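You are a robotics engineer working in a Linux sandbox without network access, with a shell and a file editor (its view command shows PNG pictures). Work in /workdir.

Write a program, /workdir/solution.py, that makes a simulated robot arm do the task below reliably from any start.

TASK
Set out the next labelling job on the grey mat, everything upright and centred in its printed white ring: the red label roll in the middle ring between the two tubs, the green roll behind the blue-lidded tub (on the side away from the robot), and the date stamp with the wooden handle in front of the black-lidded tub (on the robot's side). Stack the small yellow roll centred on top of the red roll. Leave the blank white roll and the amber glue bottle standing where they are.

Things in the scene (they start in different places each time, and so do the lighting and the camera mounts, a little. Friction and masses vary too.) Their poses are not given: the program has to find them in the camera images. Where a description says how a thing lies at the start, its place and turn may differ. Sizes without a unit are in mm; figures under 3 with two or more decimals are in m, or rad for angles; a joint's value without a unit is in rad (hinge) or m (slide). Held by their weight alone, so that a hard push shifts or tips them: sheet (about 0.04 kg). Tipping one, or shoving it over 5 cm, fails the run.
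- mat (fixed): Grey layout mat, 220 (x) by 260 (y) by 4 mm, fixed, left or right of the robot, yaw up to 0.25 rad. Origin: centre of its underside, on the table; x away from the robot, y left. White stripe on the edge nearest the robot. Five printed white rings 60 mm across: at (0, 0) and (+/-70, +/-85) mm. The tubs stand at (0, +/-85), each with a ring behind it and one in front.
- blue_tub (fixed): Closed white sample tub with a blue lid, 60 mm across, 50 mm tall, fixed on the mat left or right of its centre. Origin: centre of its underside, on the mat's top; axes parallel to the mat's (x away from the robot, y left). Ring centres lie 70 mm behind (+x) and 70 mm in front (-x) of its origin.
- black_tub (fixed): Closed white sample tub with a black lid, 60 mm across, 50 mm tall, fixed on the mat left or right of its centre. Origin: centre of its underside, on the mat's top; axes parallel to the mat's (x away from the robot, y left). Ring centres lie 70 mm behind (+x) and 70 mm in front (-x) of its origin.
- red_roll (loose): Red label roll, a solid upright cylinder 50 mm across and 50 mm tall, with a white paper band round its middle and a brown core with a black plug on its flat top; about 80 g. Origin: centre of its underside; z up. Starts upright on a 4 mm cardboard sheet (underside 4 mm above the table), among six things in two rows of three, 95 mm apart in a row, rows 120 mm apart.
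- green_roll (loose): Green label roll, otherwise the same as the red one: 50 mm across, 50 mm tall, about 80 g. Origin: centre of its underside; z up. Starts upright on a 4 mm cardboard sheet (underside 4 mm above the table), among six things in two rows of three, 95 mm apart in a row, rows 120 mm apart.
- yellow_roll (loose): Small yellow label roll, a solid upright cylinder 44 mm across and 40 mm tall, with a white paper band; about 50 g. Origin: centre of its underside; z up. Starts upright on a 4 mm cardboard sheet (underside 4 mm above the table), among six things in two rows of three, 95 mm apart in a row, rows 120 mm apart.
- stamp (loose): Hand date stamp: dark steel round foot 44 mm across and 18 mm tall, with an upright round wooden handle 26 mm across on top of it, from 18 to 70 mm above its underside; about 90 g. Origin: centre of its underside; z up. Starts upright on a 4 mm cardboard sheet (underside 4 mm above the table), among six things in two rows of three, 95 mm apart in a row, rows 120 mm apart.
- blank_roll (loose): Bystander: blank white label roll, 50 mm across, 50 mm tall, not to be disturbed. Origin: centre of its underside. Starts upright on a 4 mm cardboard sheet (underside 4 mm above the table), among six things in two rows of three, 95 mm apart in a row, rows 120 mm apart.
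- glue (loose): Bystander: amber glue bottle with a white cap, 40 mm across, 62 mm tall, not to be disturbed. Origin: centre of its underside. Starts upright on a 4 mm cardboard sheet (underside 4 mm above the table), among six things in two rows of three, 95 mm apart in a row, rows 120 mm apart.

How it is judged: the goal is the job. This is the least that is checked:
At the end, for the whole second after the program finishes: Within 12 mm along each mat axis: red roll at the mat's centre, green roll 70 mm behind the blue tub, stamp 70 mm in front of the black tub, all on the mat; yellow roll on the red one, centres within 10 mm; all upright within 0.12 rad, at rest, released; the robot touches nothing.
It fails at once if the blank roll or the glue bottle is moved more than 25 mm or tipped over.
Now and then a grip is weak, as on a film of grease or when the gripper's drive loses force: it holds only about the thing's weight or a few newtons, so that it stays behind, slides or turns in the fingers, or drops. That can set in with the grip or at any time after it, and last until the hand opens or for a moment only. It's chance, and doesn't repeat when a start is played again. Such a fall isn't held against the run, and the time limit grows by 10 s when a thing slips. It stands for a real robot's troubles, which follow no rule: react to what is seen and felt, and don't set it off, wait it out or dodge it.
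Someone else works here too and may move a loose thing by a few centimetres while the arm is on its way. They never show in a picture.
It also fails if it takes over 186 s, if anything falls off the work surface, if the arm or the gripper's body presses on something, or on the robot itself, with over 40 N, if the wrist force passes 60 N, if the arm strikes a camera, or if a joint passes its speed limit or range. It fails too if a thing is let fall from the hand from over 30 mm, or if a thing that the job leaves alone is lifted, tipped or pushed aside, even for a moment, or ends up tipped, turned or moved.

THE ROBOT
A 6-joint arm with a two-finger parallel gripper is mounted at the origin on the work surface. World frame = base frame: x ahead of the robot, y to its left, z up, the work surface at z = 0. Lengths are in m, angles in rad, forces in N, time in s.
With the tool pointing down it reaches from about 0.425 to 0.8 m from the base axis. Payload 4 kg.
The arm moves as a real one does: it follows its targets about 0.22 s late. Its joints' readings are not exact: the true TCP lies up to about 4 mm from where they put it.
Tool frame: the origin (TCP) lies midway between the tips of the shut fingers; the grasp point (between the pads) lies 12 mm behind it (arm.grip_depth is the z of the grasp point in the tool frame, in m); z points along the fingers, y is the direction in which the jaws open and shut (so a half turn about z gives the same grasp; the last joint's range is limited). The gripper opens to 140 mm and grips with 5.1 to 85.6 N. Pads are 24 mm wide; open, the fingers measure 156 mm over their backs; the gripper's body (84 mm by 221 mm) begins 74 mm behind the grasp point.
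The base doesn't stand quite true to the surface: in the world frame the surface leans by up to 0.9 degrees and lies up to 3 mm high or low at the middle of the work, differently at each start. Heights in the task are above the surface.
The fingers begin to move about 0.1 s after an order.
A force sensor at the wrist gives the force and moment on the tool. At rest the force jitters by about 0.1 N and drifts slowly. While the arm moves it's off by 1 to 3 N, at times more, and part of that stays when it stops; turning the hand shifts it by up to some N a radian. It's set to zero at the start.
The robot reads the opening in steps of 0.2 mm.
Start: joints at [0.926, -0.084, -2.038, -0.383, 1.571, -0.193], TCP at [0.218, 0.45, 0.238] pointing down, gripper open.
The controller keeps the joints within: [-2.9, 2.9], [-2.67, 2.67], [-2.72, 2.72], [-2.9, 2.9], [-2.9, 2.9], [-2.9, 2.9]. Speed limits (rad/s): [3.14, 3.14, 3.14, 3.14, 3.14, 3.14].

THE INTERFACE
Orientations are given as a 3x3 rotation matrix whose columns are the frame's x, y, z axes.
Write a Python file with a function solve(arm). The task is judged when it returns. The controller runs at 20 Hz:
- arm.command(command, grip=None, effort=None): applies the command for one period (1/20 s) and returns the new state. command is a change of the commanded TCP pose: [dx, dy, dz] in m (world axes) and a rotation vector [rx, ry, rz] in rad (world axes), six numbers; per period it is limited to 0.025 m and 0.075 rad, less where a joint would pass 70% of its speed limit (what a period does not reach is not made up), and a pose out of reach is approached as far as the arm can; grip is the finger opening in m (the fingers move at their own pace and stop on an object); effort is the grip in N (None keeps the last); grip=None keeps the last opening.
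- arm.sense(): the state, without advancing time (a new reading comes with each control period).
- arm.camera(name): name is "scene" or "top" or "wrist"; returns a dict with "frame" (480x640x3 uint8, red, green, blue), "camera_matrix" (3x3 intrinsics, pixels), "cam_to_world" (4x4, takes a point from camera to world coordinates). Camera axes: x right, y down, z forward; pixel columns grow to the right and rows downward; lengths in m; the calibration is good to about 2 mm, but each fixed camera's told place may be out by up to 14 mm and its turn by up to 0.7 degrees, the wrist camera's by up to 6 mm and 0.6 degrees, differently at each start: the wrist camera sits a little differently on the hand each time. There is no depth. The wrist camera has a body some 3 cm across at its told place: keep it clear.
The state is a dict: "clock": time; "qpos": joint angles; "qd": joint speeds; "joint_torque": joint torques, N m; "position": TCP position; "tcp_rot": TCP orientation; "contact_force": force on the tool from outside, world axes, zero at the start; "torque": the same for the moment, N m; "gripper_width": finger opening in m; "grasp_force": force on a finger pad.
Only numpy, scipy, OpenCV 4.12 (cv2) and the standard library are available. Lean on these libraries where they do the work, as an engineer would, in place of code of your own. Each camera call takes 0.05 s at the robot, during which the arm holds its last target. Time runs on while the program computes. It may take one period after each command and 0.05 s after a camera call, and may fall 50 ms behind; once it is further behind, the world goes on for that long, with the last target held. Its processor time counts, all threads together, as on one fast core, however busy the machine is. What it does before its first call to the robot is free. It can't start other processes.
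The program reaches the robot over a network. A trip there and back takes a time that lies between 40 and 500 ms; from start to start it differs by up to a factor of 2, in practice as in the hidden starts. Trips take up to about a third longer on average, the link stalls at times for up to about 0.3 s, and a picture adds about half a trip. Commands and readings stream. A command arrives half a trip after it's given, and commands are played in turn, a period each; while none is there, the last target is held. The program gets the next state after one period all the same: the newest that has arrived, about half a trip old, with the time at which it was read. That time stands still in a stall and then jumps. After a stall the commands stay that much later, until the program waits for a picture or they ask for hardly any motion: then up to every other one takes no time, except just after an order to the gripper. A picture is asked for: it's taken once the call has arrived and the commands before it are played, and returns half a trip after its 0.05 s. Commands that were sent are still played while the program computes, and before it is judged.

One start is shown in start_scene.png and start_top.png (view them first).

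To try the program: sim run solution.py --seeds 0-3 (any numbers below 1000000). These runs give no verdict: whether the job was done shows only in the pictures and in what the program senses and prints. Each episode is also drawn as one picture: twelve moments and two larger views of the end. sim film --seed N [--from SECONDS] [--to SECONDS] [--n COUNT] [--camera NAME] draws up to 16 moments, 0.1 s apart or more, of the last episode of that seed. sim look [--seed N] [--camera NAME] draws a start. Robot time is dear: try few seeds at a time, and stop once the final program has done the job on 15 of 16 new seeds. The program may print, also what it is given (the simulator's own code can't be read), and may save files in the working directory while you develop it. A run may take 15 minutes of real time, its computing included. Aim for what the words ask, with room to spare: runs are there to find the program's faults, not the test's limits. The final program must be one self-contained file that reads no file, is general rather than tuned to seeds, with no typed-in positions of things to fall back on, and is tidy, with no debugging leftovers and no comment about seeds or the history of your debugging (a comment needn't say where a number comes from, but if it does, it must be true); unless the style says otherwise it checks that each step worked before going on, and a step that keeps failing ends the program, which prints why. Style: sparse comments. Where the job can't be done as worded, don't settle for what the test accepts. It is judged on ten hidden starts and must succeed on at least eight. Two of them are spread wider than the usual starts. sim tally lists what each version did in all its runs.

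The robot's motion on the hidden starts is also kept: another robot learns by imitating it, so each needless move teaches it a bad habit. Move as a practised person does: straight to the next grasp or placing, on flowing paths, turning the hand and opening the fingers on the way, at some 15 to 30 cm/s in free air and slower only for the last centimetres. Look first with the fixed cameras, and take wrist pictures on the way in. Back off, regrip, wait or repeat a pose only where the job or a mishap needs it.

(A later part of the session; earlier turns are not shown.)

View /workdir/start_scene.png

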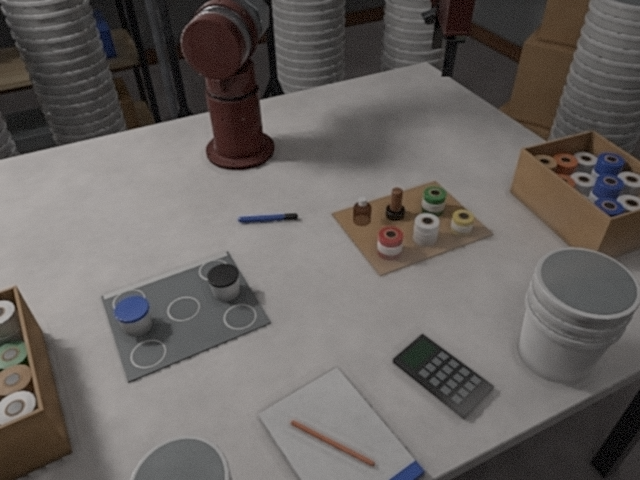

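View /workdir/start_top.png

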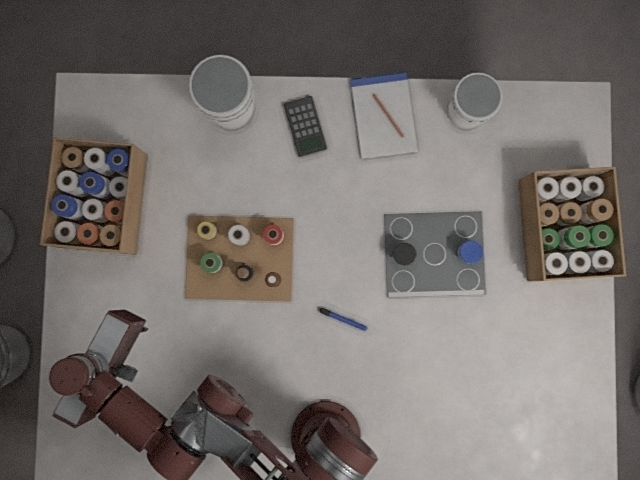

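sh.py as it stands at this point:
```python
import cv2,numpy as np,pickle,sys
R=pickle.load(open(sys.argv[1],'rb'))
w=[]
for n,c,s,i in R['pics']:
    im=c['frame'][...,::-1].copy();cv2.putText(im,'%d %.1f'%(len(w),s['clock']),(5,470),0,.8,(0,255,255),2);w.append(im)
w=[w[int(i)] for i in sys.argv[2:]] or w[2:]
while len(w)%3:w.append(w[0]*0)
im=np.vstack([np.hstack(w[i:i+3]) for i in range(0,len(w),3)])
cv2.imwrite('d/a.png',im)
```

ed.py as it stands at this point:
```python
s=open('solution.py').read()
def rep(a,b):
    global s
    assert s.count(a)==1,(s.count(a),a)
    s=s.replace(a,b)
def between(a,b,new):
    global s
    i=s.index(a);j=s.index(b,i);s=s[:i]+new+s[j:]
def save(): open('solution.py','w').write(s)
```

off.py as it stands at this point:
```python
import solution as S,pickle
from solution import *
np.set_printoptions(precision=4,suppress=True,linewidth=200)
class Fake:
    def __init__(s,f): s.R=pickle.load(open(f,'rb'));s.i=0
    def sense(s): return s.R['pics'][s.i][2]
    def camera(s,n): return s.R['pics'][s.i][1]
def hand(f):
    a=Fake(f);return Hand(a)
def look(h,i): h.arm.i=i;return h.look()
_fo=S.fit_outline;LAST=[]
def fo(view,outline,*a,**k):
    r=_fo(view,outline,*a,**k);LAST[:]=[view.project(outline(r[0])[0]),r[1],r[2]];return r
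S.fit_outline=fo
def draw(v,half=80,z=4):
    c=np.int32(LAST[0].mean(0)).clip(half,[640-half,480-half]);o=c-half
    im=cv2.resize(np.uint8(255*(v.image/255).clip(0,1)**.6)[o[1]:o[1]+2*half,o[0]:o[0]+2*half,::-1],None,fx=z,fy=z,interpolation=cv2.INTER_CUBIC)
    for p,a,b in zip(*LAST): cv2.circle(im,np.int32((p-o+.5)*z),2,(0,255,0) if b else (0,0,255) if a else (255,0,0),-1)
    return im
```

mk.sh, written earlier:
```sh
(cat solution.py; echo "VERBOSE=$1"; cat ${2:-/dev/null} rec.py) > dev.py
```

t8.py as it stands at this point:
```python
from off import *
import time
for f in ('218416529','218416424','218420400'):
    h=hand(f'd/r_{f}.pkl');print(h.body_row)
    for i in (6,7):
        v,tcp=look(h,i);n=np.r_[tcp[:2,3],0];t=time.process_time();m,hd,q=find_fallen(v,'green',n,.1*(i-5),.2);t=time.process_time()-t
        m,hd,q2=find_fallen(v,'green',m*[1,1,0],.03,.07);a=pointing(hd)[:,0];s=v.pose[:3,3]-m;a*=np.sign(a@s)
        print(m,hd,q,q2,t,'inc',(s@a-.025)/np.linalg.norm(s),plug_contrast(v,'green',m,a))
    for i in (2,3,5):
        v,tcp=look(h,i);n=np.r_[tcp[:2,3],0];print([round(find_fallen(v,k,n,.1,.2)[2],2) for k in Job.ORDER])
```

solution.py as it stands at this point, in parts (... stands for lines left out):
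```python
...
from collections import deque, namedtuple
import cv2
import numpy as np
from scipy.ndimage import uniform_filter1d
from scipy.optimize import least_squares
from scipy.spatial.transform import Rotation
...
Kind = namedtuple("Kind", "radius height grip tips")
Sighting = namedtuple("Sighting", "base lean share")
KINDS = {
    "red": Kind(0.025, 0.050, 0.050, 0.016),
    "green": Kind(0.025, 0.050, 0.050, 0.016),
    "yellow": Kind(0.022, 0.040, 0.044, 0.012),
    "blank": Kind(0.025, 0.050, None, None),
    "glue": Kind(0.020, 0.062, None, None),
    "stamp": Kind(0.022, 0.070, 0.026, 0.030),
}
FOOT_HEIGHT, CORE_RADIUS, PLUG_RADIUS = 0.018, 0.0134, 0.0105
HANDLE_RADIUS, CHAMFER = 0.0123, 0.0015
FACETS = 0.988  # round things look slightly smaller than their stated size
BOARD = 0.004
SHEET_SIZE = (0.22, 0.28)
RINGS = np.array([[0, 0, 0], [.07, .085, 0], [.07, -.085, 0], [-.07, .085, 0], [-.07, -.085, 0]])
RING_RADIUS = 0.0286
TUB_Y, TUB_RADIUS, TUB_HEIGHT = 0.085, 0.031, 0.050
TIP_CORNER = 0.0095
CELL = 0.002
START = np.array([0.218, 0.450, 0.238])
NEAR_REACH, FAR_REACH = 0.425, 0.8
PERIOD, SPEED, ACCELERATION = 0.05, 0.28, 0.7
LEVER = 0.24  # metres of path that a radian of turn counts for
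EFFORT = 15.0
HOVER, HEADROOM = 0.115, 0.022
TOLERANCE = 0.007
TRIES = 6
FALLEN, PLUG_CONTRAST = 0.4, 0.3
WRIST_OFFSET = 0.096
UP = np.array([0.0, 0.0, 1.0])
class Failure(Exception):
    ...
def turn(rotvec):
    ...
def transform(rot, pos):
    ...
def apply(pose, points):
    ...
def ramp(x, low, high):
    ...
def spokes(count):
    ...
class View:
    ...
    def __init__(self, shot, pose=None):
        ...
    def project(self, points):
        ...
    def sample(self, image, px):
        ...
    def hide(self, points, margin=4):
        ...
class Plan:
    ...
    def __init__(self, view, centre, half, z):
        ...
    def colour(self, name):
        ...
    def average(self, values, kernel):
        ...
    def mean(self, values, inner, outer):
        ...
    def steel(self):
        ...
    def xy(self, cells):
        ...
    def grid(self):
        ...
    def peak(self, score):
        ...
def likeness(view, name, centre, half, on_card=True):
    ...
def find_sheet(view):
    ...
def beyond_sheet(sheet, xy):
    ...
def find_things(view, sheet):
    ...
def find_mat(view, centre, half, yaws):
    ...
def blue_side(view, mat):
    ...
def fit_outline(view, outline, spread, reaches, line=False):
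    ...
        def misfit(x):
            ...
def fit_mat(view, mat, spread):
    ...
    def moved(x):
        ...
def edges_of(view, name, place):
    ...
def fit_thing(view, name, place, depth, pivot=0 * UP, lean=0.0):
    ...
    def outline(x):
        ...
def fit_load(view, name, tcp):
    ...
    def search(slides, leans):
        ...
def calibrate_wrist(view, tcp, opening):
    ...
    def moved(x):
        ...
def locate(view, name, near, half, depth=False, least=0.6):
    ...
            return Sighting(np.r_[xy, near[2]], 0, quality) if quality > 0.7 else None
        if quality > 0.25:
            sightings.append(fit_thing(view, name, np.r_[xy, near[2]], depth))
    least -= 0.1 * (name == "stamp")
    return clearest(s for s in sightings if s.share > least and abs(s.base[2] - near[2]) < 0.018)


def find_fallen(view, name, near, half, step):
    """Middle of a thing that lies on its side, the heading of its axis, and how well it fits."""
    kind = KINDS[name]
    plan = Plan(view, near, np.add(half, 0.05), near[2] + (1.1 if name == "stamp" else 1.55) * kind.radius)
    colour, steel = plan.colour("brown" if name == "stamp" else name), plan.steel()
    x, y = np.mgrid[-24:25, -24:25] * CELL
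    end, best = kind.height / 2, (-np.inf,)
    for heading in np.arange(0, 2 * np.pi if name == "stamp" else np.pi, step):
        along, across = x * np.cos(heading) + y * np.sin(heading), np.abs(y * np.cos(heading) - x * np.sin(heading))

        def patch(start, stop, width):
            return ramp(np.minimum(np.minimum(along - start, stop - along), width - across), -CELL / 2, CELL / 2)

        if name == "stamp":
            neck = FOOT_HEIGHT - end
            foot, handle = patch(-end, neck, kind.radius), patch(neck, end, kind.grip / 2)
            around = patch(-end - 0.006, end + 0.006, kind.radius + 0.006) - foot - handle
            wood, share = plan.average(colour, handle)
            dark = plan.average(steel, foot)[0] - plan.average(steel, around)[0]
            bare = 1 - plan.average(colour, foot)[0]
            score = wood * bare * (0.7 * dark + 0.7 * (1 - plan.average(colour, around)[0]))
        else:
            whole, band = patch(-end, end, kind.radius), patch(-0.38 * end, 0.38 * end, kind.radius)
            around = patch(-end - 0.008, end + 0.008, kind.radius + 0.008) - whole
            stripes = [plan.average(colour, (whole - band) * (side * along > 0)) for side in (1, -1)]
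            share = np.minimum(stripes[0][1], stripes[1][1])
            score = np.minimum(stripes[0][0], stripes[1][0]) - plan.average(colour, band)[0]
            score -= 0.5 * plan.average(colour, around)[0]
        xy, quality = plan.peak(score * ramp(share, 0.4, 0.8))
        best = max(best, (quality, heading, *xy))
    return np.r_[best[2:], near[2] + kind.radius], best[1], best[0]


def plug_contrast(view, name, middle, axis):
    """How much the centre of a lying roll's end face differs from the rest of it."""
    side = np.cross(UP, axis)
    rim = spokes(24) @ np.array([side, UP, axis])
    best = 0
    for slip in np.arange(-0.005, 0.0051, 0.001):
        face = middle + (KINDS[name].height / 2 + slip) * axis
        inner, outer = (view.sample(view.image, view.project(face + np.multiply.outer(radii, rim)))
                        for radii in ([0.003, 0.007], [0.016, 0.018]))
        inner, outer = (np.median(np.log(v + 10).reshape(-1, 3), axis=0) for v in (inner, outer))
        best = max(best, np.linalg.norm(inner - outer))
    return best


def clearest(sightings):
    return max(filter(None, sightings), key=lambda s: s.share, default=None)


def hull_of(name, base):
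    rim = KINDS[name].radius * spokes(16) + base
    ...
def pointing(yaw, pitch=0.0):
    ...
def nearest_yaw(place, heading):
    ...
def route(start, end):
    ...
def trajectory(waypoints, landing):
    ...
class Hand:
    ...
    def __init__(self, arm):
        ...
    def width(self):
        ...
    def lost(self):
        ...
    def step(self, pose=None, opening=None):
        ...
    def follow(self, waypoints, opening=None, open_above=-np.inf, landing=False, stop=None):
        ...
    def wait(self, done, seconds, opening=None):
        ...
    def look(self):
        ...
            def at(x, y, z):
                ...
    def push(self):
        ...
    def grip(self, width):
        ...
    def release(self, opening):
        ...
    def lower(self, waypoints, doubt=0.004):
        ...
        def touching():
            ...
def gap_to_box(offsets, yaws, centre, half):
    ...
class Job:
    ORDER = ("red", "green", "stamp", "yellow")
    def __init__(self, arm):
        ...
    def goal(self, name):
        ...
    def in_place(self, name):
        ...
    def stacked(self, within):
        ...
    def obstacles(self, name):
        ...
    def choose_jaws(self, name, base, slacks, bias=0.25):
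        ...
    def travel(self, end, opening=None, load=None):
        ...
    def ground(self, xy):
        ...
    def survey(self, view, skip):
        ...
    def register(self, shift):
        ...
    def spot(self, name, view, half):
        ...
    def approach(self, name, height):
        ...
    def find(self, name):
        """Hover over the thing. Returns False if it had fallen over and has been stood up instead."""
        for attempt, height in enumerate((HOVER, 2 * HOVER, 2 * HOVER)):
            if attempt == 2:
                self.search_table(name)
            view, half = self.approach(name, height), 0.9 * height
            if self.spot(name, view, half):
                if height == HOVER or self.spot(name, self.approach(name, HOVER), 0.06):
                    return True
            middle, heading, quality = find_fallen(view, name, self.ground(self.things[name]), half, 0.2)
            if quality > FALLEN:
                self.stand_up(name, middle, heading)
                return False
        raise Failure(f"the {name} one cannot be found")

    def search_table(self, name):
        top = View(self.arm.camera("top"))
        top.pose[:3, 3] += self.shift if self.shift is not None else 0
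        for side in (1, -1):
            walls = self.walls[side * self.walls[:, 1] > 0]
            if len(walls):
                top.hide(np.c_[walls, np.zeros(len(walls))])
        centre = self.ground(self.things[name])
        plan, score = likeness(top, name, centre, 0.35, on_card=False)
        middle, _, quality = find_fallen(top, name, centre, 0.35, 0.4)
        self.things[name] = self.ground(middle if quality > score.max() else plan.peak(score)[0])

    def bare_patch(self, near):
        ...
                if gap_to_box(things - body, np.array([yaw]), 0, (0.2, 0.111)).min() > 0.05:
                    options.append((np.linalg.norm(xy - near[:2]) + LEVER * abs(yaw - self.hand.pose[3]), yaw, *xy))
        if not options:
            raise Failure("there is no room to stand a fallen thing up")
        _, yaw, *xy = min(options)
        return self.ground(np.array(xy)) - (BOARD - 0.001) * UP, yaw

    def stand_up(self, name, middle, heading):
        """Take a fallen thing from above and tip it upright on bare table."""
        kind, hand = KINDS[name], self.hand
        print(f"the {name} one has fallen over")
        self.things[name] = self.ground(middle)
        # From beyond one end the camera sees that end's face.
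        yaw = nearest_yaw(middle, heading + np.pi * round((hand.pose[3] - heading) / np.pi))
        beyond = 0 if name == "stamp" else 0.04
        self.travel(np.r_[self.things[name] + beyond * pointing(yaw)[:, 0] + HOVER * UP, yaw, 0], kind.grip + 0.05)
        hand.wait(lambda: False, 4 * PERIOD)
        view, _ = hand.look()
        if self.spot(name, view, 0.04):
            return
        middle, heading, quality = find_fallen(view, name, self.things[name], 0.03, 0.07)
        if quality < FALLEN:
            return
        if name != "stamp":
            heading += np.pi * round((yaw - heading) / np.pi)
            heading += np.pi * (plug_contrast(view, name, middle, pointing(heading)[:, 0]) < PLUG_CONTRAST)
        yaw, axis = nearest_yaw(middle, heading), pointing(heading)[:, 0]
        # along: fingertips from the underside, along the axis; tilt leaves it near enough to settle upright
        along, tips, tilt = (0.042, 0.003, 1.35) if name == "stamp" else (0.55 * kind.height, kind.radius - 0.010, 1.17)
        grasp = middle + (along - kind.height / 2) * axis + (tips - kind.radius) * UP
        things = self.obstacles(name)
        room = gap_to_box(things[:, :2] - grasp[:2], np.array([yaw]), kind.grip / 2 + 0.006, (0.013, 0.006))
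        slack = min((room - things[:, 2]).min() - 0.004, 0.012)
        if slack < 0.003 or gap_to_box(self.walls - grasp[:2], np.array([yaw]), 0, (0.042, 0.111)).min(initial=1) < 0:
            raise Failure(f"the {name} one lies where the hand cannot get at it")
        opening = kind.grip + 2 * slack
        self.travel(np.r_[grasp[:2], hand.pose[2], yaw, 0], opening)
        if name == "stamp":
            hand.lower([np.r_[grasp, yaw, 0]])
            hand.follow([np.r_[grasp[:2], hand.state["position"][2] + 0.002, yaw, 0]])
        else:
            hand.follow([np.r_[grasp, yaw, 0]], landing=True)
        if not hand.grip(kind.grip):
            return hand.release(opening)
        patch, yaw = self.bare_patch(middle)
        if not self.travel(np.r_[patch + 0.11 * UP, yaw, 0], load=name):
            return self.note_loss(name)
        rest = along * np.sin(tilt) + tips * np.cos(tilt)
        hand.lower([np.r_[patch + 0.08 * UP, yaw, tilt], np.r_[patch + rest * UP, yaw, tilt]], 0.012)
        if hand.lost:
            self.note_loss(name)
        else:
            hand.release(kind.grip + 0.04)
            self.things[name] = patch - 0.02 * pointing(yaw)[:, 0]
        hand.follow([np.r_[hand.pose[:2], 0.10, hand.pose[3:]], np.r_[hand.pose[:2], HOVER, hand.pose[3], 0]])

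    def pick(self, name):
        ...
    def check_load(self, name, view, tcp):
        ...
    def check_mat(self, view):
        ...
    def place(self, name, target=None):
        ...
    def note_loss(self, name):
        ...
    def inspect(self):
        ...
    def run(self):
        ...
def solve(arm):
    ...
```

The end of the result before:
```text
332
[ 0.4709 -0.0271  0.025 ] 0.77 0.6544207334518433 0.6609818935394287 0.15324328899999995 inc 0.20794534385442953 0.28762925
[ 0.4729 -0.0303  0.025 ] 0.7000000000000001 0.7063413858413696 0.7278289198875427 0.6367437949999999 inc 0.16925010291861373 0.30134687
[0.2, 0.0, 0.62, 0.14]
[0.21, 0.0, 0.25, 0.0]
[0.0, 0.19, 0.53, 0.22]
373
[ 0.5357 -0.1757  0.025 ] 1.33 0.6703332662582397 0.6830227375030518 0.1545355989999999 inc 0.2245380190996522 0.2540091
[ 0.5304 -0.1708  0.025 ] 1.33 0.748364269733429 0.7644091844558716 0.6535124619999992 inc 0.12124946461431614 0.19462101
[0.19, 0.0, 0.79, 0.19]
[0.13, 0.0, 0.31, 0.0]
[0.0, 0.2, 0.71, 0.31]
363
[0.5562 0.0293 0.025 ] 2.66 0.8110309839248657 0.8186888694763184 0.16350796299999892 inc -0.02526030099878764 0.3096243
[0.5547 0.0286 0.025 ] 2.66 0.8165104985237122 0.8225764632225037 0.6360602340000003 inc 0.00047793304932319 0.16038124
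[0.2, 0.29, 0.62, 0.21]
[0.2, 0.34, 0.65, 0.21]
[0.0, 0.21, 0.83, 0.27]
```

```bash
cd /workdir; sed -i 's/^FALLEN, PLUG_CONTRAST = .*/FALLEN, PLUG_CONTRAST = 0.45, 0.4/; s/beyond = 0 if name == "stamp" else 0.04/beyond = 0 if name == "stamp" else 0.05/' solution.py; (cat drop.py; echo 'Job.ORDER=("green","stamp","red","yellow")') > drop2.py; sh mk.sh 0 drop2.py; sim run dev.py --seeds 5-7
```

```text
seed 5: ran (28.2 s, 3.92 s of it while the program computed)
  peaks (forces smoothed over 0.04 s; joint_speed as a share of its limit): {'wrist_N': 6.43, 'joint_speed': 0.34}
  printed:
    3.6 register [-0.0053  0.0008 -0.0021]
    3.6 spot green True {'glue': array([-7.,  1., -2.])}
    drop green -29
    the green one slipped from the fingers
    9.7 spot green False {}
    9.9 find_fallen (array([0.4724, 0.0548, 0.0259]), np.float64(2.0), 0.4054420590400696)
    11.4 spot green False {}
    12.1 find_fallen (array([0.4664, 0.0508, 0.0259]), np.float64(2.2), 0.7719476222991943)
    the green one has fallen over
    14.5 spot green False {}
    14.8 find_fallen (array([0.5324, 0.0448, 0.0259]), np.float64(1.6800000000000002), 1.1256080546230508e-16)
    16.0 spot green False {}
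    16.2 find_fallen (array([0.4624, 0.0508, 0.0259]), np.float64(2.2), 0.7060914635658264)
    the green one has fallen over
    17.5 spot green False {}
    17.8 find_fallen (array([ 0.4904, -0.0212,  0.0259]), np.float64(0.07), 6.974707515708324e-17)
    18.9 spot green False {}
    19.0 find_fallen (array([0.4624, 0.0508, 0.0259]), np.float64(2.2), 0.7053345441818237)
    the green one has fallen over
    20.4 spot green False {}
    20.7 find_fallen (array([ 0.4324, -0.0052,  0.0259]), np.float64(2.1), 7.627879767626737e-17)
    21.9 spot green False {}
    22.0 find_fallen (array([0.4624, 0.0508, 0.0259]), np.float64(2.2), 0.7055554389953613)
    the green one has fallen over
    23.4 spot green False {}
    23.6 find_fallen (array([ 0.4644, -0.0212,  0.0259]), np.float64(0.0), 8.261009102430745e-17)
    24.9 spot green False {}
    25.1 find_fallen (array([0.4624, 0.0508, 0.0259]), np.float64(2.2), 0.7107681035995483)
    the green one has fallen over
    26.5 spot green False {}
    26.8 find_fallen (array([ 0.4684, -0.0232,  0.0259]), np.float64(0.0), 9.516415162402064e-17)
    stopped: the green one is still not in place after 6 tries
    d/r_218703681.pkl
seed 6: ran (15.82 s, 0.99 s of it while the program computed)
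  peaks (forces smoothed over 0.04 s; joint_speed as a share of its limit): {'wrist_N': 6.78, 'joint_speed': 0.38}
  printed:
    5.0 register [-0.0011  0.0064 -0.0036]
    5.1 spot green True {'red': array([-1.,  9., -4.]), 'green': array([-2.,  7., -4.]), 'yellow': array([-1.,  6., -4.]), 'blank': array([-1.,  6., -4.]), 'glue': array([-1.,  6., -4.]), 'stamp': array([-1.,  5., -4.])}
    drop green -27
    the green one slipped from the fingers
    11.3 spot green False {'glue': array([0., 6., 0.])}
    11.5 find_fallen (array([0.6054, 0.0259, 0.0244]), np.float64(1.2000000000000002), 0.451095312833786)
    the green one has fallen over
    14.1 spot green False {}
    14.4 find_fallen (array([0.5954, 0.0299, 0.0244]), np.float64(1.4000000000000001), 0.6210567951202393)
    14.4 plug_contrast 0.12039343
    stopped: the green one lies where the hand cannot get at it
    d/r_218693932.pkl
seed 7: ran (54.11 s, 4.31 s of it while the program computed)
  peaks (forces smoothed over 0.04 s; joint_speed as a share of its limit): {'wrist_N': 10.77, 'joint_speed': 0.28}
  printed:
    3.3 register [-0.0027  0.0021 -0.0006]
    3.4 spot green True {}
    drop green -26
    the green one slipped from the fingers
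    9.3 spot green False {}
    9.4 find_fallen (array([0.5463, 0.0587, 0.0274]), np.float64(2.6), 0.796295702457428)
    the green one has fallen over
    11.8 spot green False {}
    12.1 find_fallen (array([0.5463, 0.0607, 0.0274]), np.float64(2.5200000000000005), 0.28655344247817993)
    13.2 spot green False {}
    13.3 find_fallen (array([0.5423, 0.0607, 0.0274]), np.float64(2.6), 0.7082611322402954)
    the green one has fallen over
    14.6 spot green False {}
    14.8 find_fallen (array([0.5423, 0.0607, 0.0274]), np.float64(2.5200000000000005), 0.6667459011077881)
    14.8 plug_contrast 0.46025744
    17.2 bare_patch (array([ 0.2041,  0.401 , -0.0006]), np.float64(-0.5499999999999976))
    23.9 lower (True, 'dz -0.5', array([-1.7489, -1.4025,  4.1663]))
    28.1 spot green True {'green': array([ 5., -3.,  4.])}
    33.8 check_load ('green', array([ 0.0002, -0.0001,  0.0187]))
    36.0 lower (True, 'dz 0.5', array([-2.4873, -0.0131,  6.6546]))
    39.9 spot stamp True {'red': array([-4.,  6.,  0.]), 'stamp': array([-1.,  7., -0.])}
    drop stamp -26
    the stamp one slipped from the fingers
    46.1 spot stamp False {'glue': array([8., 8., 0.])}
    46.5 find_fallen (array([0.3751, 0.1622, 0.0244]), np.float64(5.0), 0.5325261354446411)
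    the stamp one has fallen over
    48.1 spot stamp False {}
    48.8 find_fallen (array([0.3791, 0.1442, 0.0244]), np.float64(0.21000000000000002), 0.43564391136169434)
    49.4 spot stamp False {}
    49.8 find_fallen (array([0.4791, 0.2482, 0.0244]), np.float64(6.0), 0.6272552013397217)
    the stamp one has fallen over
    52.0 spot stamp False {}
    52.7 find_fallen (array([0.4711, 0.1822, 0.0244]), np.float64(1.6800000000000002), 0.6702406406402588)
    stopped: the stamp one lies where the hand cannot get at it
    d/r_218717150.pkl
seed 5 drawn, picture: /workdir/pics/film_14_5.png
seed 6 drawn, picture: /workdir/pics/film_14_6.png
seed 7 drawn, picture: /workdir/pics/film_14_7.png
3 run
```

```bash
cd /workdir; python3 sh.py d/r_218703681.pkl 3 5 6; cp d/a.png d/x0.png;python3 sh.py d/r_218693932.pkl 2 3 4; cp d/a.png d/x1.png;python3 sh.py d/r_218717150.pkl 4 6 7 10 11 13; cp d/a.png d/x2.png; python3 -c "
import cv2,numpy as np;cv2.imwrite('d/a.png',np.vstack([cv2.imread(f'd/x{k}.png') for k in '012']))"; sim film --seed 7 --from 16 --to 28 --n 16 --camera top
```

View /workdir/d/a.png

```bash
cd /workdir; cp $(ls -t pics/part* | head -1) d/b.png
```

View /workdir/d/b.png

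```text
picture: /workdir/pics/part_1_7.png
```

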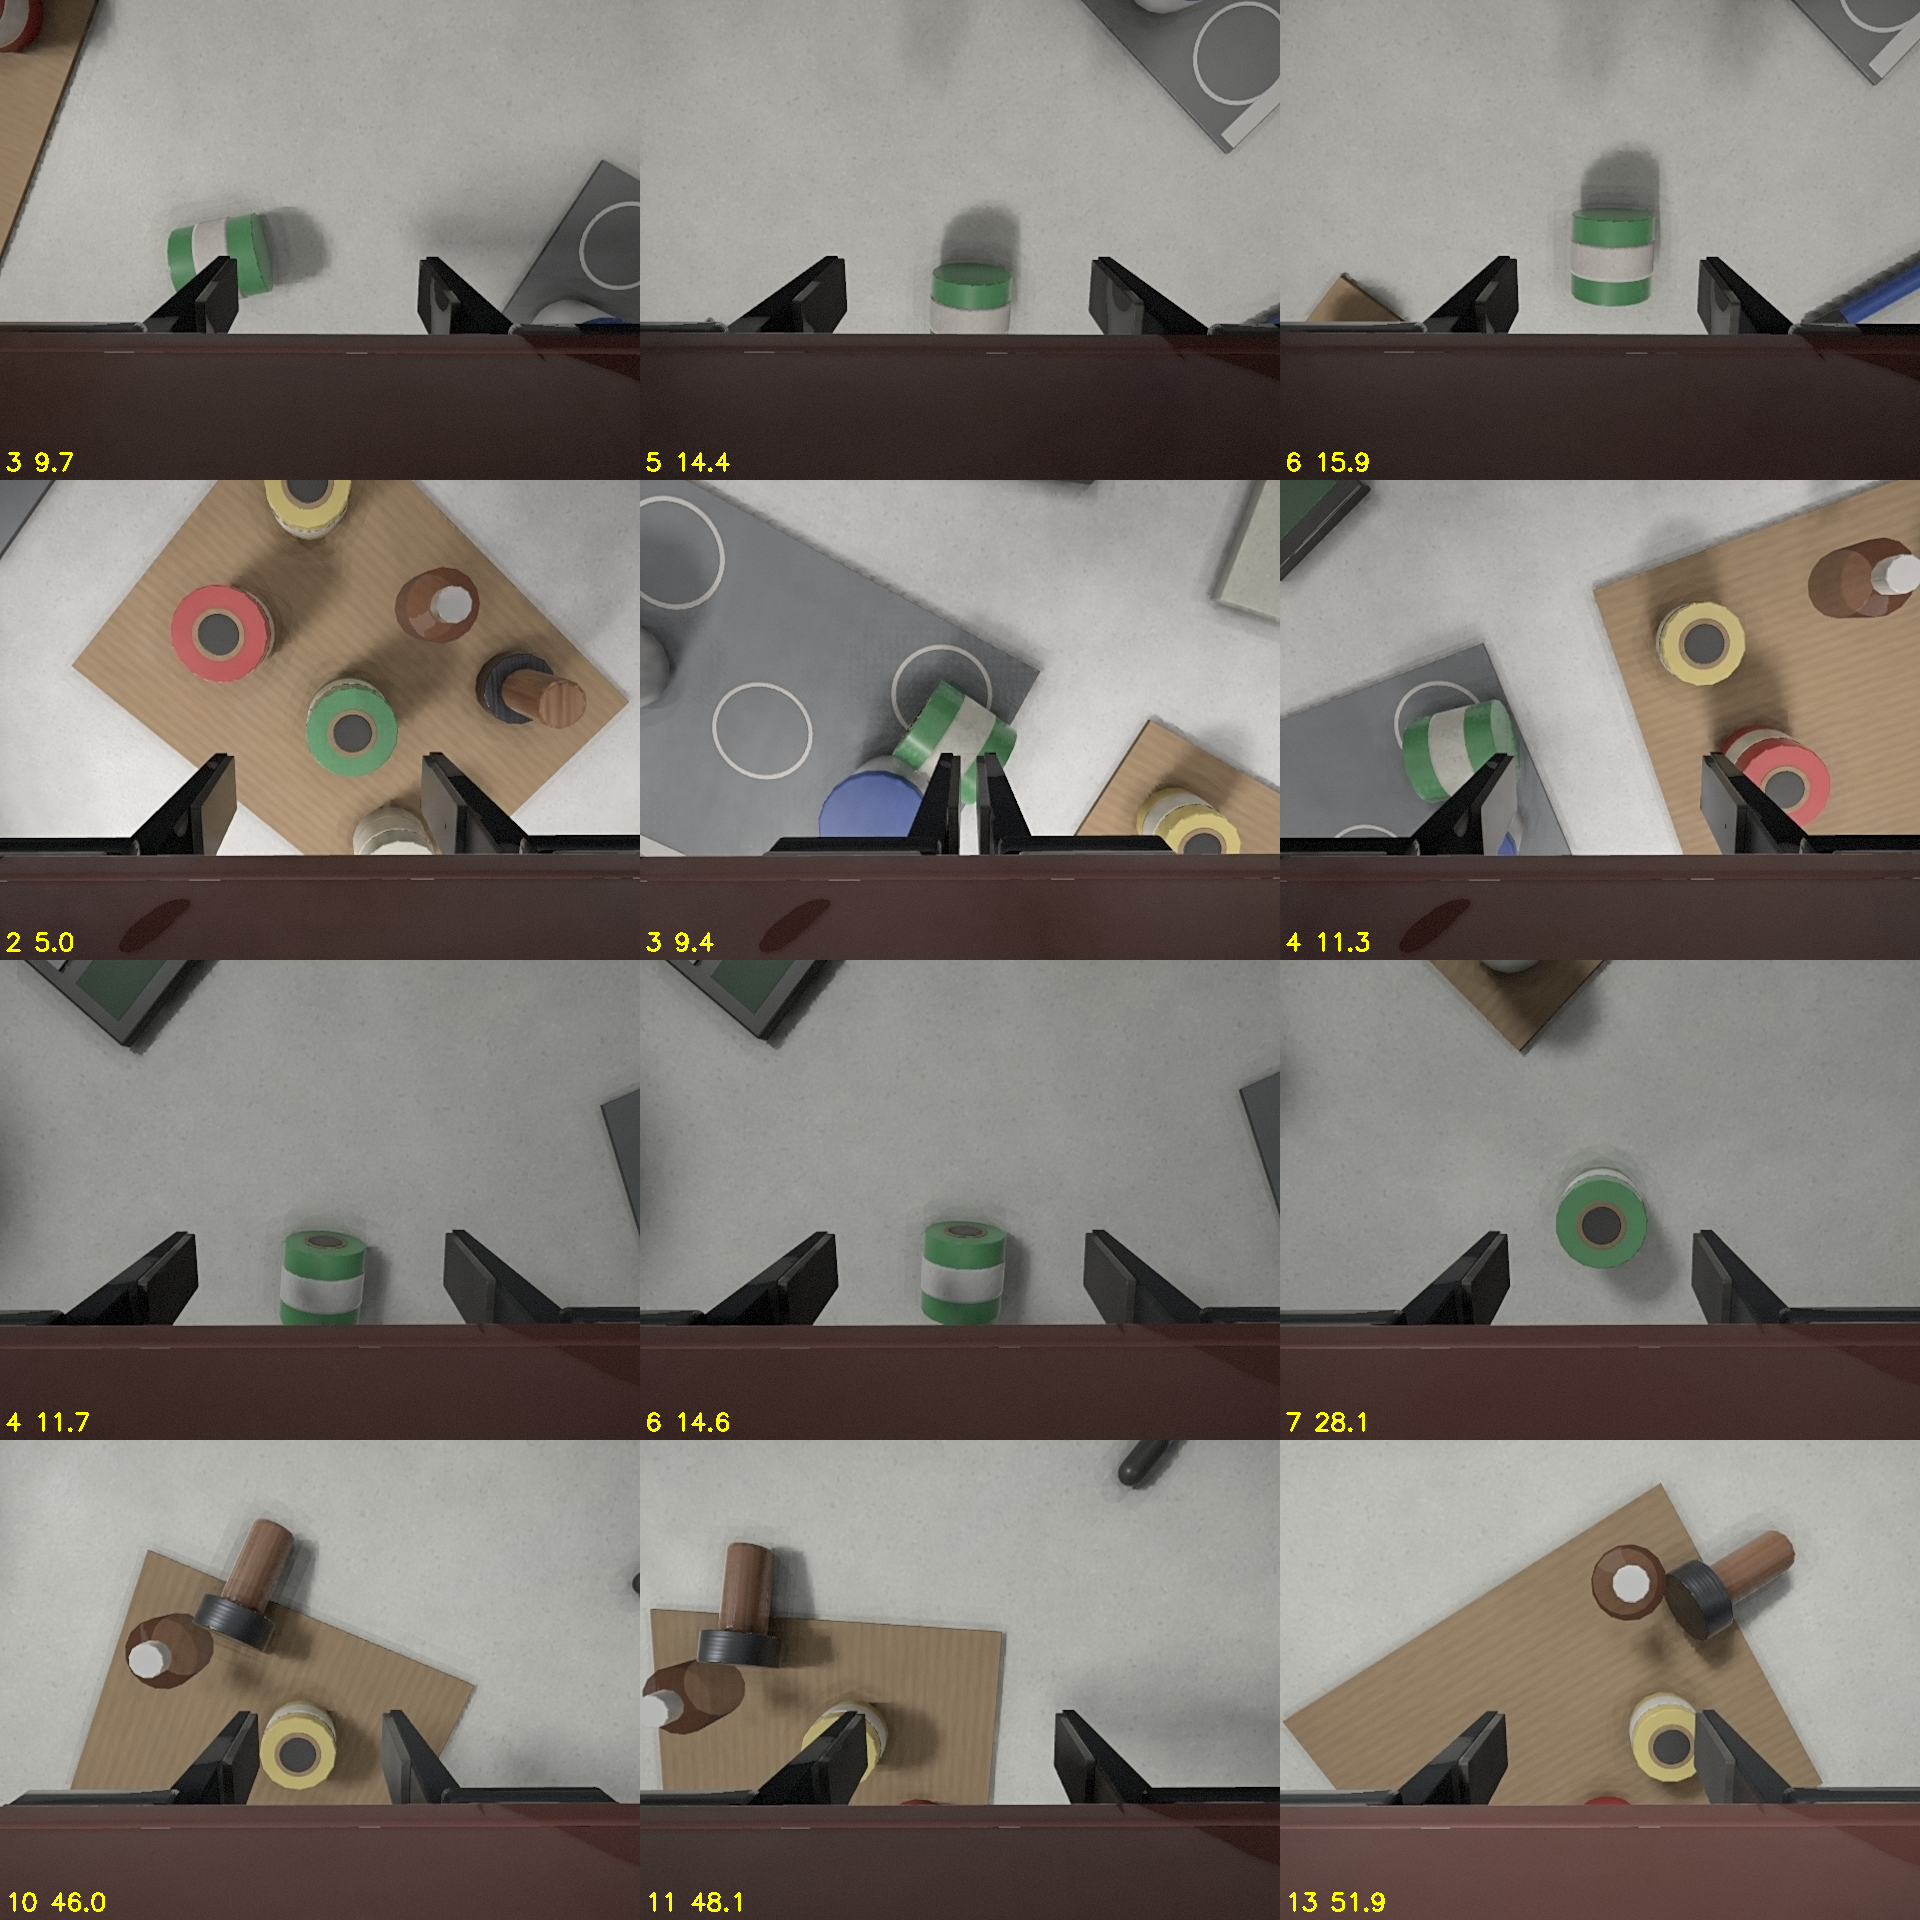

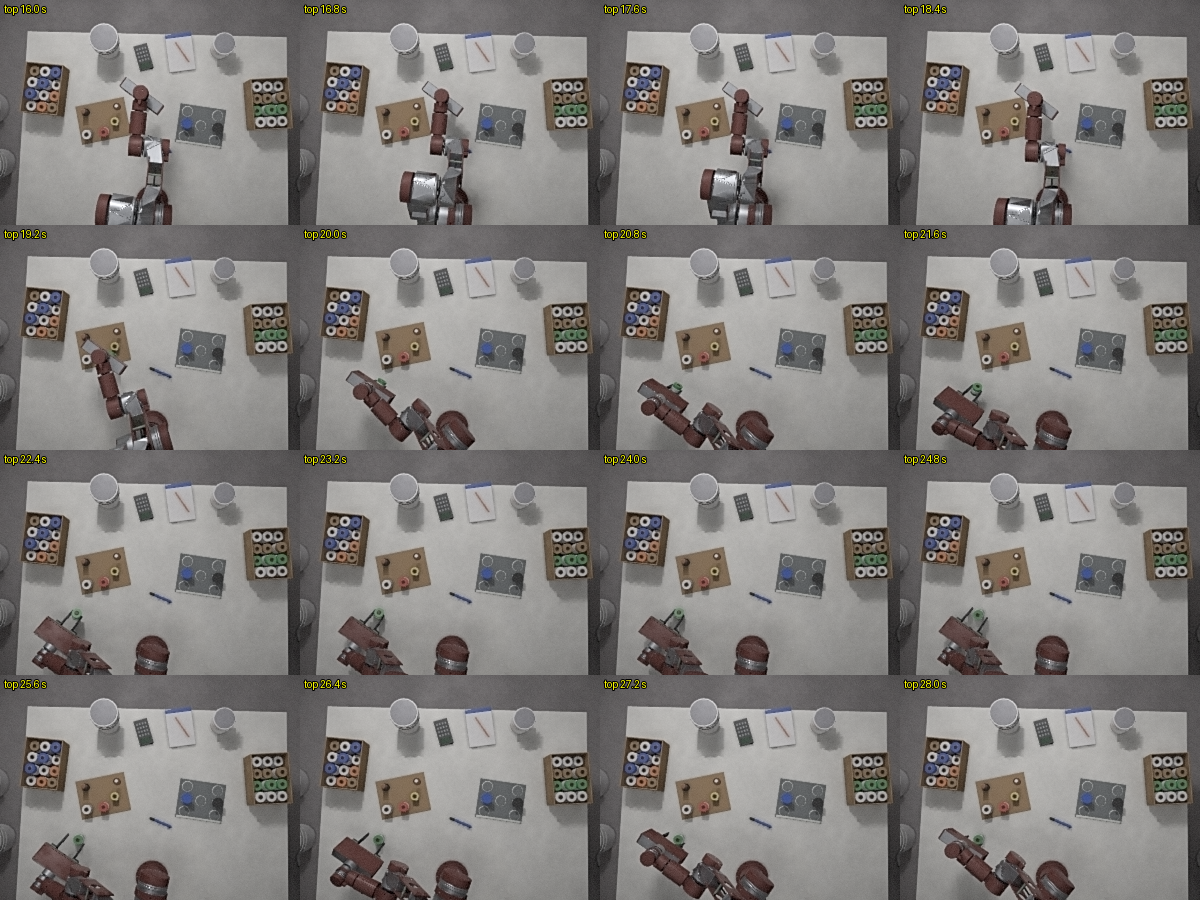

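```bash
cd /workdir; python3 - <<'E'
from ed import *
between('def find_fallen(','def plug_contrast','''def fallen_guesses(view, name, near, half):
    """Quality, heading and middle of the best matches to the thing lying on its side."""
    kind = KINDS[name]
    plan = Plan(view, near, np.add(half, 0.05), near[2] + (1.1 if name == "stamp" else 1.55) * kind.radius)
    colour, steel = plan.colour("brown" if name == "stamp" else name), plan.steel()
    x, y = np.mgrid[-24:25, -24:25] * CELL
    end, matches = kind.height / 2, []
    for heading in np.arange(0, 2 * np.pi if name == "stamp" else np.pi, 0.2):
        along = x * np.cos(heading) + y * np.sin(heading)
        across = np.abs(y * np.cos(heading) - x * np.sin(heading))

        def patch(start, stop, width):
            return ramp(np.minimum(np.minimum(along - start, stop - along), width - across), -CELL / 2, CELL / 2)

        whole = patch(-end - 0.007, end + 0.007, kind.radius + 0.007)
        if name == "stamp":
            foot, handle = patch(-end, FOOT_HEIGHT - end, kind.radius), patch(FOOT_HEIGHT - end, end, kind.grip / 2)
            wood, share = plan.average(colour, handle)
            around = whole - foot - handle
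            scores = [wood * (plan.average(steel, foot)[0] - 0.7 * plan.average(steel, around)[0]),
                      wood * (1 - 2 * plan.average(colour, whole - handle)[0] + plan.average(steel, foot)[0]) / 2]
        else:
            roll, band = patch(-end, end, kind.radius), patch(-BAND * end, BAND * end, kind.radius)
            stripes, shares = zip(*(plan.average(colour, (roll - band) * (side * along > 0)) for side in (1, -1)))
            share = np.minimum(*shares)
            scores = [np.minimum(*stripes) - plan.average(colour, band)[0] - 0.5 * plan.average(colour, whole - roll)[0]]
        for score in scores:
            xy, quality = plan.peak(score * ramp(share, 0.3, 0.7))
            matches.append((quality, heading, np.r_[xy, near[2] + kind.radius]))
    return sorted(matches, key=lambda match: -match[0])[:6]


def fit_fallen(view, name, middle, heading):
    """Refine the middle and heading of a lying thing on its edges."""
    kind, axis = KINDS[name], pointing(heading)[:, 0]
    end, radius = kind.height / 2, FACETS * kind.radius
    if name == "stamp":
        neck = FOOT_HEIGHT - end
        barrels, seams = [(radius, -end, neck), (HANDLE_RADIUS, neck, end)], [(radius, -end), (radius, neck), (HANDLE_RADIUS, end)]
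    else:
        barrels, seams = [(radius, -end, end)], [(radius, at * end) for at in (-1, -BAND, BAND, 1)]
    sight = view.pose[:3, 3] - middle
    flank = np.cross(axis, sight) / np.linalg.norm(np.cross(axis, sight))
    crown = np.cross(flank, axis)
    edges = [(at * axis + r * (np.cos(a) * crown + np.sin(a) * flank), axis)
             for r, at in seams for a in np.linspace(-1, 1, 14)]
    edges += [(at * axis + r * (0.1 * crown + side * flank), flank)
              for r, start, stop in barrels for side in (1, -1) for at in np.arange(start + 0.003, stop - 0.002, 0.002)]
    points, outward = np.array(edges).transpose(1, 0, 2)

    def outline(x):
        return middle + x[:3] + points @ turn(x[3] * UP + x[4] * np.cross(UP, axis)).T, outward

    x, visible, good = fit_outline(view, outline, np.array([0.006, 0.006, 0.002, 0.15, 0.04]), (12, 6, 3, 2))
    return Fallen(middle + x[:3], heading + x[3], good.sum() / max(visible.sum(), 50))


def find_fallen(view, name, near, half):
    return clearest(found for found in (fit_fallen(view, name, middle, heading)
                                        for quality, heading, middle in fallen_guesses(view, name, near, half)
                                        if quality > 0.3) if found.share > 0.55)


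''')
between('def plug_contrast','def clearest','''def plug_contrast(view, name, middle, axis):
    """How much the centre of a lying roll's end face differs in colour from the rest of it."""
    rim = spokes(24) @ np.array([np.cross(UP, axis), UP, axis])
    face = middle + KINDS[name].height / 2 * axis
    flat = rim[np.abs(rim[:, 2]) < 0.4]
    inner, outer = (view.sample(view.image, view.project(face + np.multiply.outer(radii, part)))
                    for radii, part in (([0.003, 0.007], rim), ([0.016, 0.019], flat)))
    inner, outer = (np.median(np.log(v + 10).reshape(-1, 3), axis=0) for v in (inner, outer))
    return np.ptp(inner - outer)


''')
rep('KINDS = {','Fallen = namedtuple("Fallen", "middle heading share")\nKINDS = {')
rep('FALLEN, PLUG_CONTRAST = 0.45, 0.4\n','PLUG_CONTRAST = 0.15\n')
rep('FACETS = 0.988','BAND = 0.38  # share of a roll\'s height that the paper band covers\nFACETS = 0.988')
between('            middle, heading, quality = find_fallen(view, name, self.ground','        raise Failure(f"the {name} one cannot be found")','''            fallen = find_fallen(view, name, self.ground(self.things[name]), half)
            if fallen:
                self.stand_up(name, fallen)
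                return False
''')
rep('middle, _, quality = find_fallen(top, name, centre, 0.35, 0.4)','quality, _, middle = fallen_guesses(top, name, centre, 0.3)[0]')
rep('centre, 0.35, on_card=False','centre, 0.3, on_card=False')
between('    def stand_up(','    def pick(','''    def face_fallen(self, name, fallen):
        """Look from beyond one end, and return the pose with its heading towards the top end."""
        middle, heading, _ = fallen
        yaw = nearest_yaw(middle, heading + np.pi * round((self.hand.pose[3] - heading) / np.pi))
        beyond = 0 if name == "stamp" else 0.04
        self.travel(np.r_[self.things[name] + beyond * pointing(yaw)[:, 0] + HOVER * UP, yaw, 0], 0.1)
        self.hand.wait(lambda: False, 4 * PERIOD)
        view, _ = self.hand.look()
        self.survey(view, skip=name)
        middle, heading, share = fit_fallen(view, name, middle, heading)
        if name != "stamp":
            heading += np.pi * round((yaw - heading) / np.pi)
            heading += np.pi * (plug_contrast(view, name, middle, pointing(heading)[:, 0]) < PLUG_CONTRAST)
        return Fallen(middle, heading, share)

    def slack_at(self, name, point, yaw, width):
        """How far each finger may stand off a thing of this width; negative if the hand does not fit."""
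        things, yaws = self.obstacles(name), np.array([yaw])
        fingers = gap_to_box(things[:, :2] - point[:2], yaws, width / 2 + 0.006, (0.013, 0.006)) - things[:, 2]
        body = gap_to_box(self.walls - point[:2], yaws, 0, (0.042, 0.111)).min(initial=1)
        return min(fingers.min() - 0.003, 0.012) if body > 0.005 else -1

    def stand_up(self, name, fallen):
        """Tip a fallen thing upright on bare table, or if it is hemmed in, first lay it there."""
        kind, hand, stamp = KINDS[name], self.hand, name == "stamp"
        print(f"the {name} one has fallen over")
        self.things[name] = self.ground(fallen.middle)
        middle, heading, share = self.face_fallen(name, fallen)
        if share < 0.45:
            return
        # Fingertips along the axis and above the ground; the tilt lets it settle upright by itself.
        along, tips, tilt = (0.045, 0.003, 1.35) if stamp else (0.55 * kind.height, kind.radius - 0.010, 1.17)
        grasp = middle + (along - kind.height / 2) * pointing(heading)[:, 0] + (tips - kind.radius) * UP
        yaw, width = nearest_yaw(middle, heading), kind.grip
        if self.slack_at(name, grasp, yaw, width) < 0.004:
            yaw = min((nearest_yaw(middle, heading + side * np.pi / 2) for side in (1, -1)), key=abs)
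            grasp[:2], width, tilt = middle[:2], kind.height, 0
        slack = self.slack_at(name, grasp, yaw, width)
        if slack < 0.002:
            raise Failure(f"the {name} one lies where the hand cannot get at it")
        self.travel(np.r_[grasp[:2], hand.pose[2], yaw, 0], width + 2 * slack)
        if stamp:
            hand.lower([np.r_[grasp, yaw, 0]])
            hand.follow([np.r_[grasp[:2], hand.state["position"][2] + 0.003, yaw, 0]])
        else:
            hand.follow([np.r_[grasp, yaw, 0]], landing=True)
        if not hand.grip(width):
            return hand.release(width + 2 * slack)
        patch, yaw = self.bare_patch(middle)
        if not self.travel(np.r_[patch + 0.09 * UP, yaw, 0], load=name):
            return self.note_loss(name)
        rest = along * np.sin(tilt) + tips * np.cos(tilt)
        hand.lower([np.r_[patch + 0.07 * UP, yaw, tilt], np.r_[patch + (rest + 0.002) * UP, yaw, tilt]], 0.012)
        if hand.lost:
            self.note_loss(name)
        else:
            hand.release(width + 0.04)
            self.things[name] = patch - 0.015 * tilt * pointing(yaw)[:, 0]
        hand.follow([np.r_[hand.pose[:2], 0.10, hand.pose[3:]], np.r_[hand.pose[:2], HOVER, hand.pose[3], 0]])

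''')
save()
E
cat > t8.py <<'E'
from off import *
import time
T=[]
for f,n,ids in (('218416529','green',(6,7)),('218416424','green',(6,7)),('218420400','green',(6,7)),('218703681','green',(3,4,6)),('218693932','green',(3,4,5)),('218717150','green',(3,4,5,6)),('218717150','stamp',(10,11,12,13))):
    h=hand(f'd/r_{f}.pkl')
    for i in ids:
        v,tcp=look(h,i);p=np.r_[tcp[:2,3],0];t=time.process_time();r=find_fallen(v,n,p,.12);t=time.process_time()-t
        if not r: print(f,i,None);continue
        r=fit_fallen(v,n,r.middle,r.heading);T.append(draw(v,80,2))
        m=r.middle;a=pointing(r.heading)[:,0];s=v.pose[:3,3]-m;a*=np.sign(a@s)
        print(f,i,m,'%.2f %.2f t%.2f'%(r.heading,r.share,t),'inc %.2f'%((s@a-.025)/np.linalg.norm(s)),plug_contrast(v,'green',m,a),'standing?',locate(v,n,p,.12,n!='stamp'))
for f,i,i2 in (('218703681',4,5),):
    h=hand(f'd/r_{f}.pkl');v,tcp=look(h,i);r=find_fallen(v,'green',np.r_[tcp[:2,3],0],.12);v,_=look(h,i2);r=fit_fallen(v,'green',r.middle,r.heading);T.append(draw(v,80,2));print(r,plug_contrast(v,'green',r.middle,pointing(r.heading+np.pi)[:,0]))
T+=[T[0]*0]*(-len(T)%6)
cv2.imwrite('d/a.png',np.vstack([np.hstack(T[i:i+6]) for i in range(0,len(T),6)]))
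for f in ('218128271','218118727','218122923'):
    h=hand(f'd/r_{f}.pkl')
    for i in (2,4,6,8,10,11):
        v,tcp=look(h,i);n=np.r_[tcp[:2,3],0];print([(k,round(r.share,2)) for k in Job.ORDER for r in [find_fallen(v,k,n,.1)] if r],end='')
E
python3 t8.py
```

View /workdir/d/a.png

```text
218416529 6 [ 0.4707 -0.0273  0.0185] 0.74 0.62 t0.26 inc 0.21 0.00980711 standing? None
218416529 7 [ 0.4723 -0.03    0.0167] 0.75 0.78 t0.25 inc 0.17 0.008533955 standing? None
218416424 6 [ 0.5332 -0.1683  0.0307] 1.30 0.90 t0.26 inc 0.21 0.10567522 standing? None
218416424 7 [ 0.5323 -0.1677  0.0308] 1.30 0.99 t0.24 inc 0.12 0.027074814 standing? None
218420400 6 [0.5537 0.0281 0.0244] 2.62 0.73 t0.27 inc -0.03 0.10101032 standing? None
218420400 7 [0.5524 0.0283 0.026 ] 2.62 0.83 t0.25 inc 0.00 0.051912785 standing? None
218703681 3 [0.4615 0.0483 0.0173] 2.18 0.81 t0.27 inc 0.19 0.0056791306 standing? None
218703681 4 [0.4624 0.0473 0.0205] 2.19 0.88 t0.26 inc 0.10 0.011240959 standing? None
218703681 6 [0.4638 0.0518 0.0176] 2.18 0.76 t0.28 inc 0.17 0.012857437 standing? None
218693932 3 None
218693932 4 [0.5903 0.0227 0.0301] 1.40 0.84 t0.25 inc 0.26 0.035081387 standing? None
218693932 5 [0.5932 0.0241 0.0323] 1.41 0.93 t0.25 inc 0.30 0.0034766197 standing? None
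218717150 3 [0.5436 0.0567 0.0266] 2.53 0.67 t0.25 inc 0.01 0.042790413 standing? None
218717150 4 [0.5429 0.0605 0.0259] 2.53 0.75 t0.22 inc 0.31 0.25474977 standing? None
218717150 5 [0.5444 0.0594 0.0258] 2.53 0.82 t0.26 inc 0.20 0.16369486 standing? None
218717150 6 [0.5434 0.0603 0.0273] 2.53 0.80 t0.25 inc 0.29 0.24047375 standing? None
218717150 10 None
218717150 11 None
218717150 12 None
218717150 13 None
Fallen(middle=array([0.464 , 0.0509, 0.0221]), heading=np.float64(2.182807732286118), share=np.float64(0.8412698412698413)) 0.014748573
[][][][][('stamp', np.float64(0.62))][][][][][][('green', np.float64(0.57)), ('stamp', np.float64(0.58))][][][][][][('stamp', np.float64(0.57))][]
```

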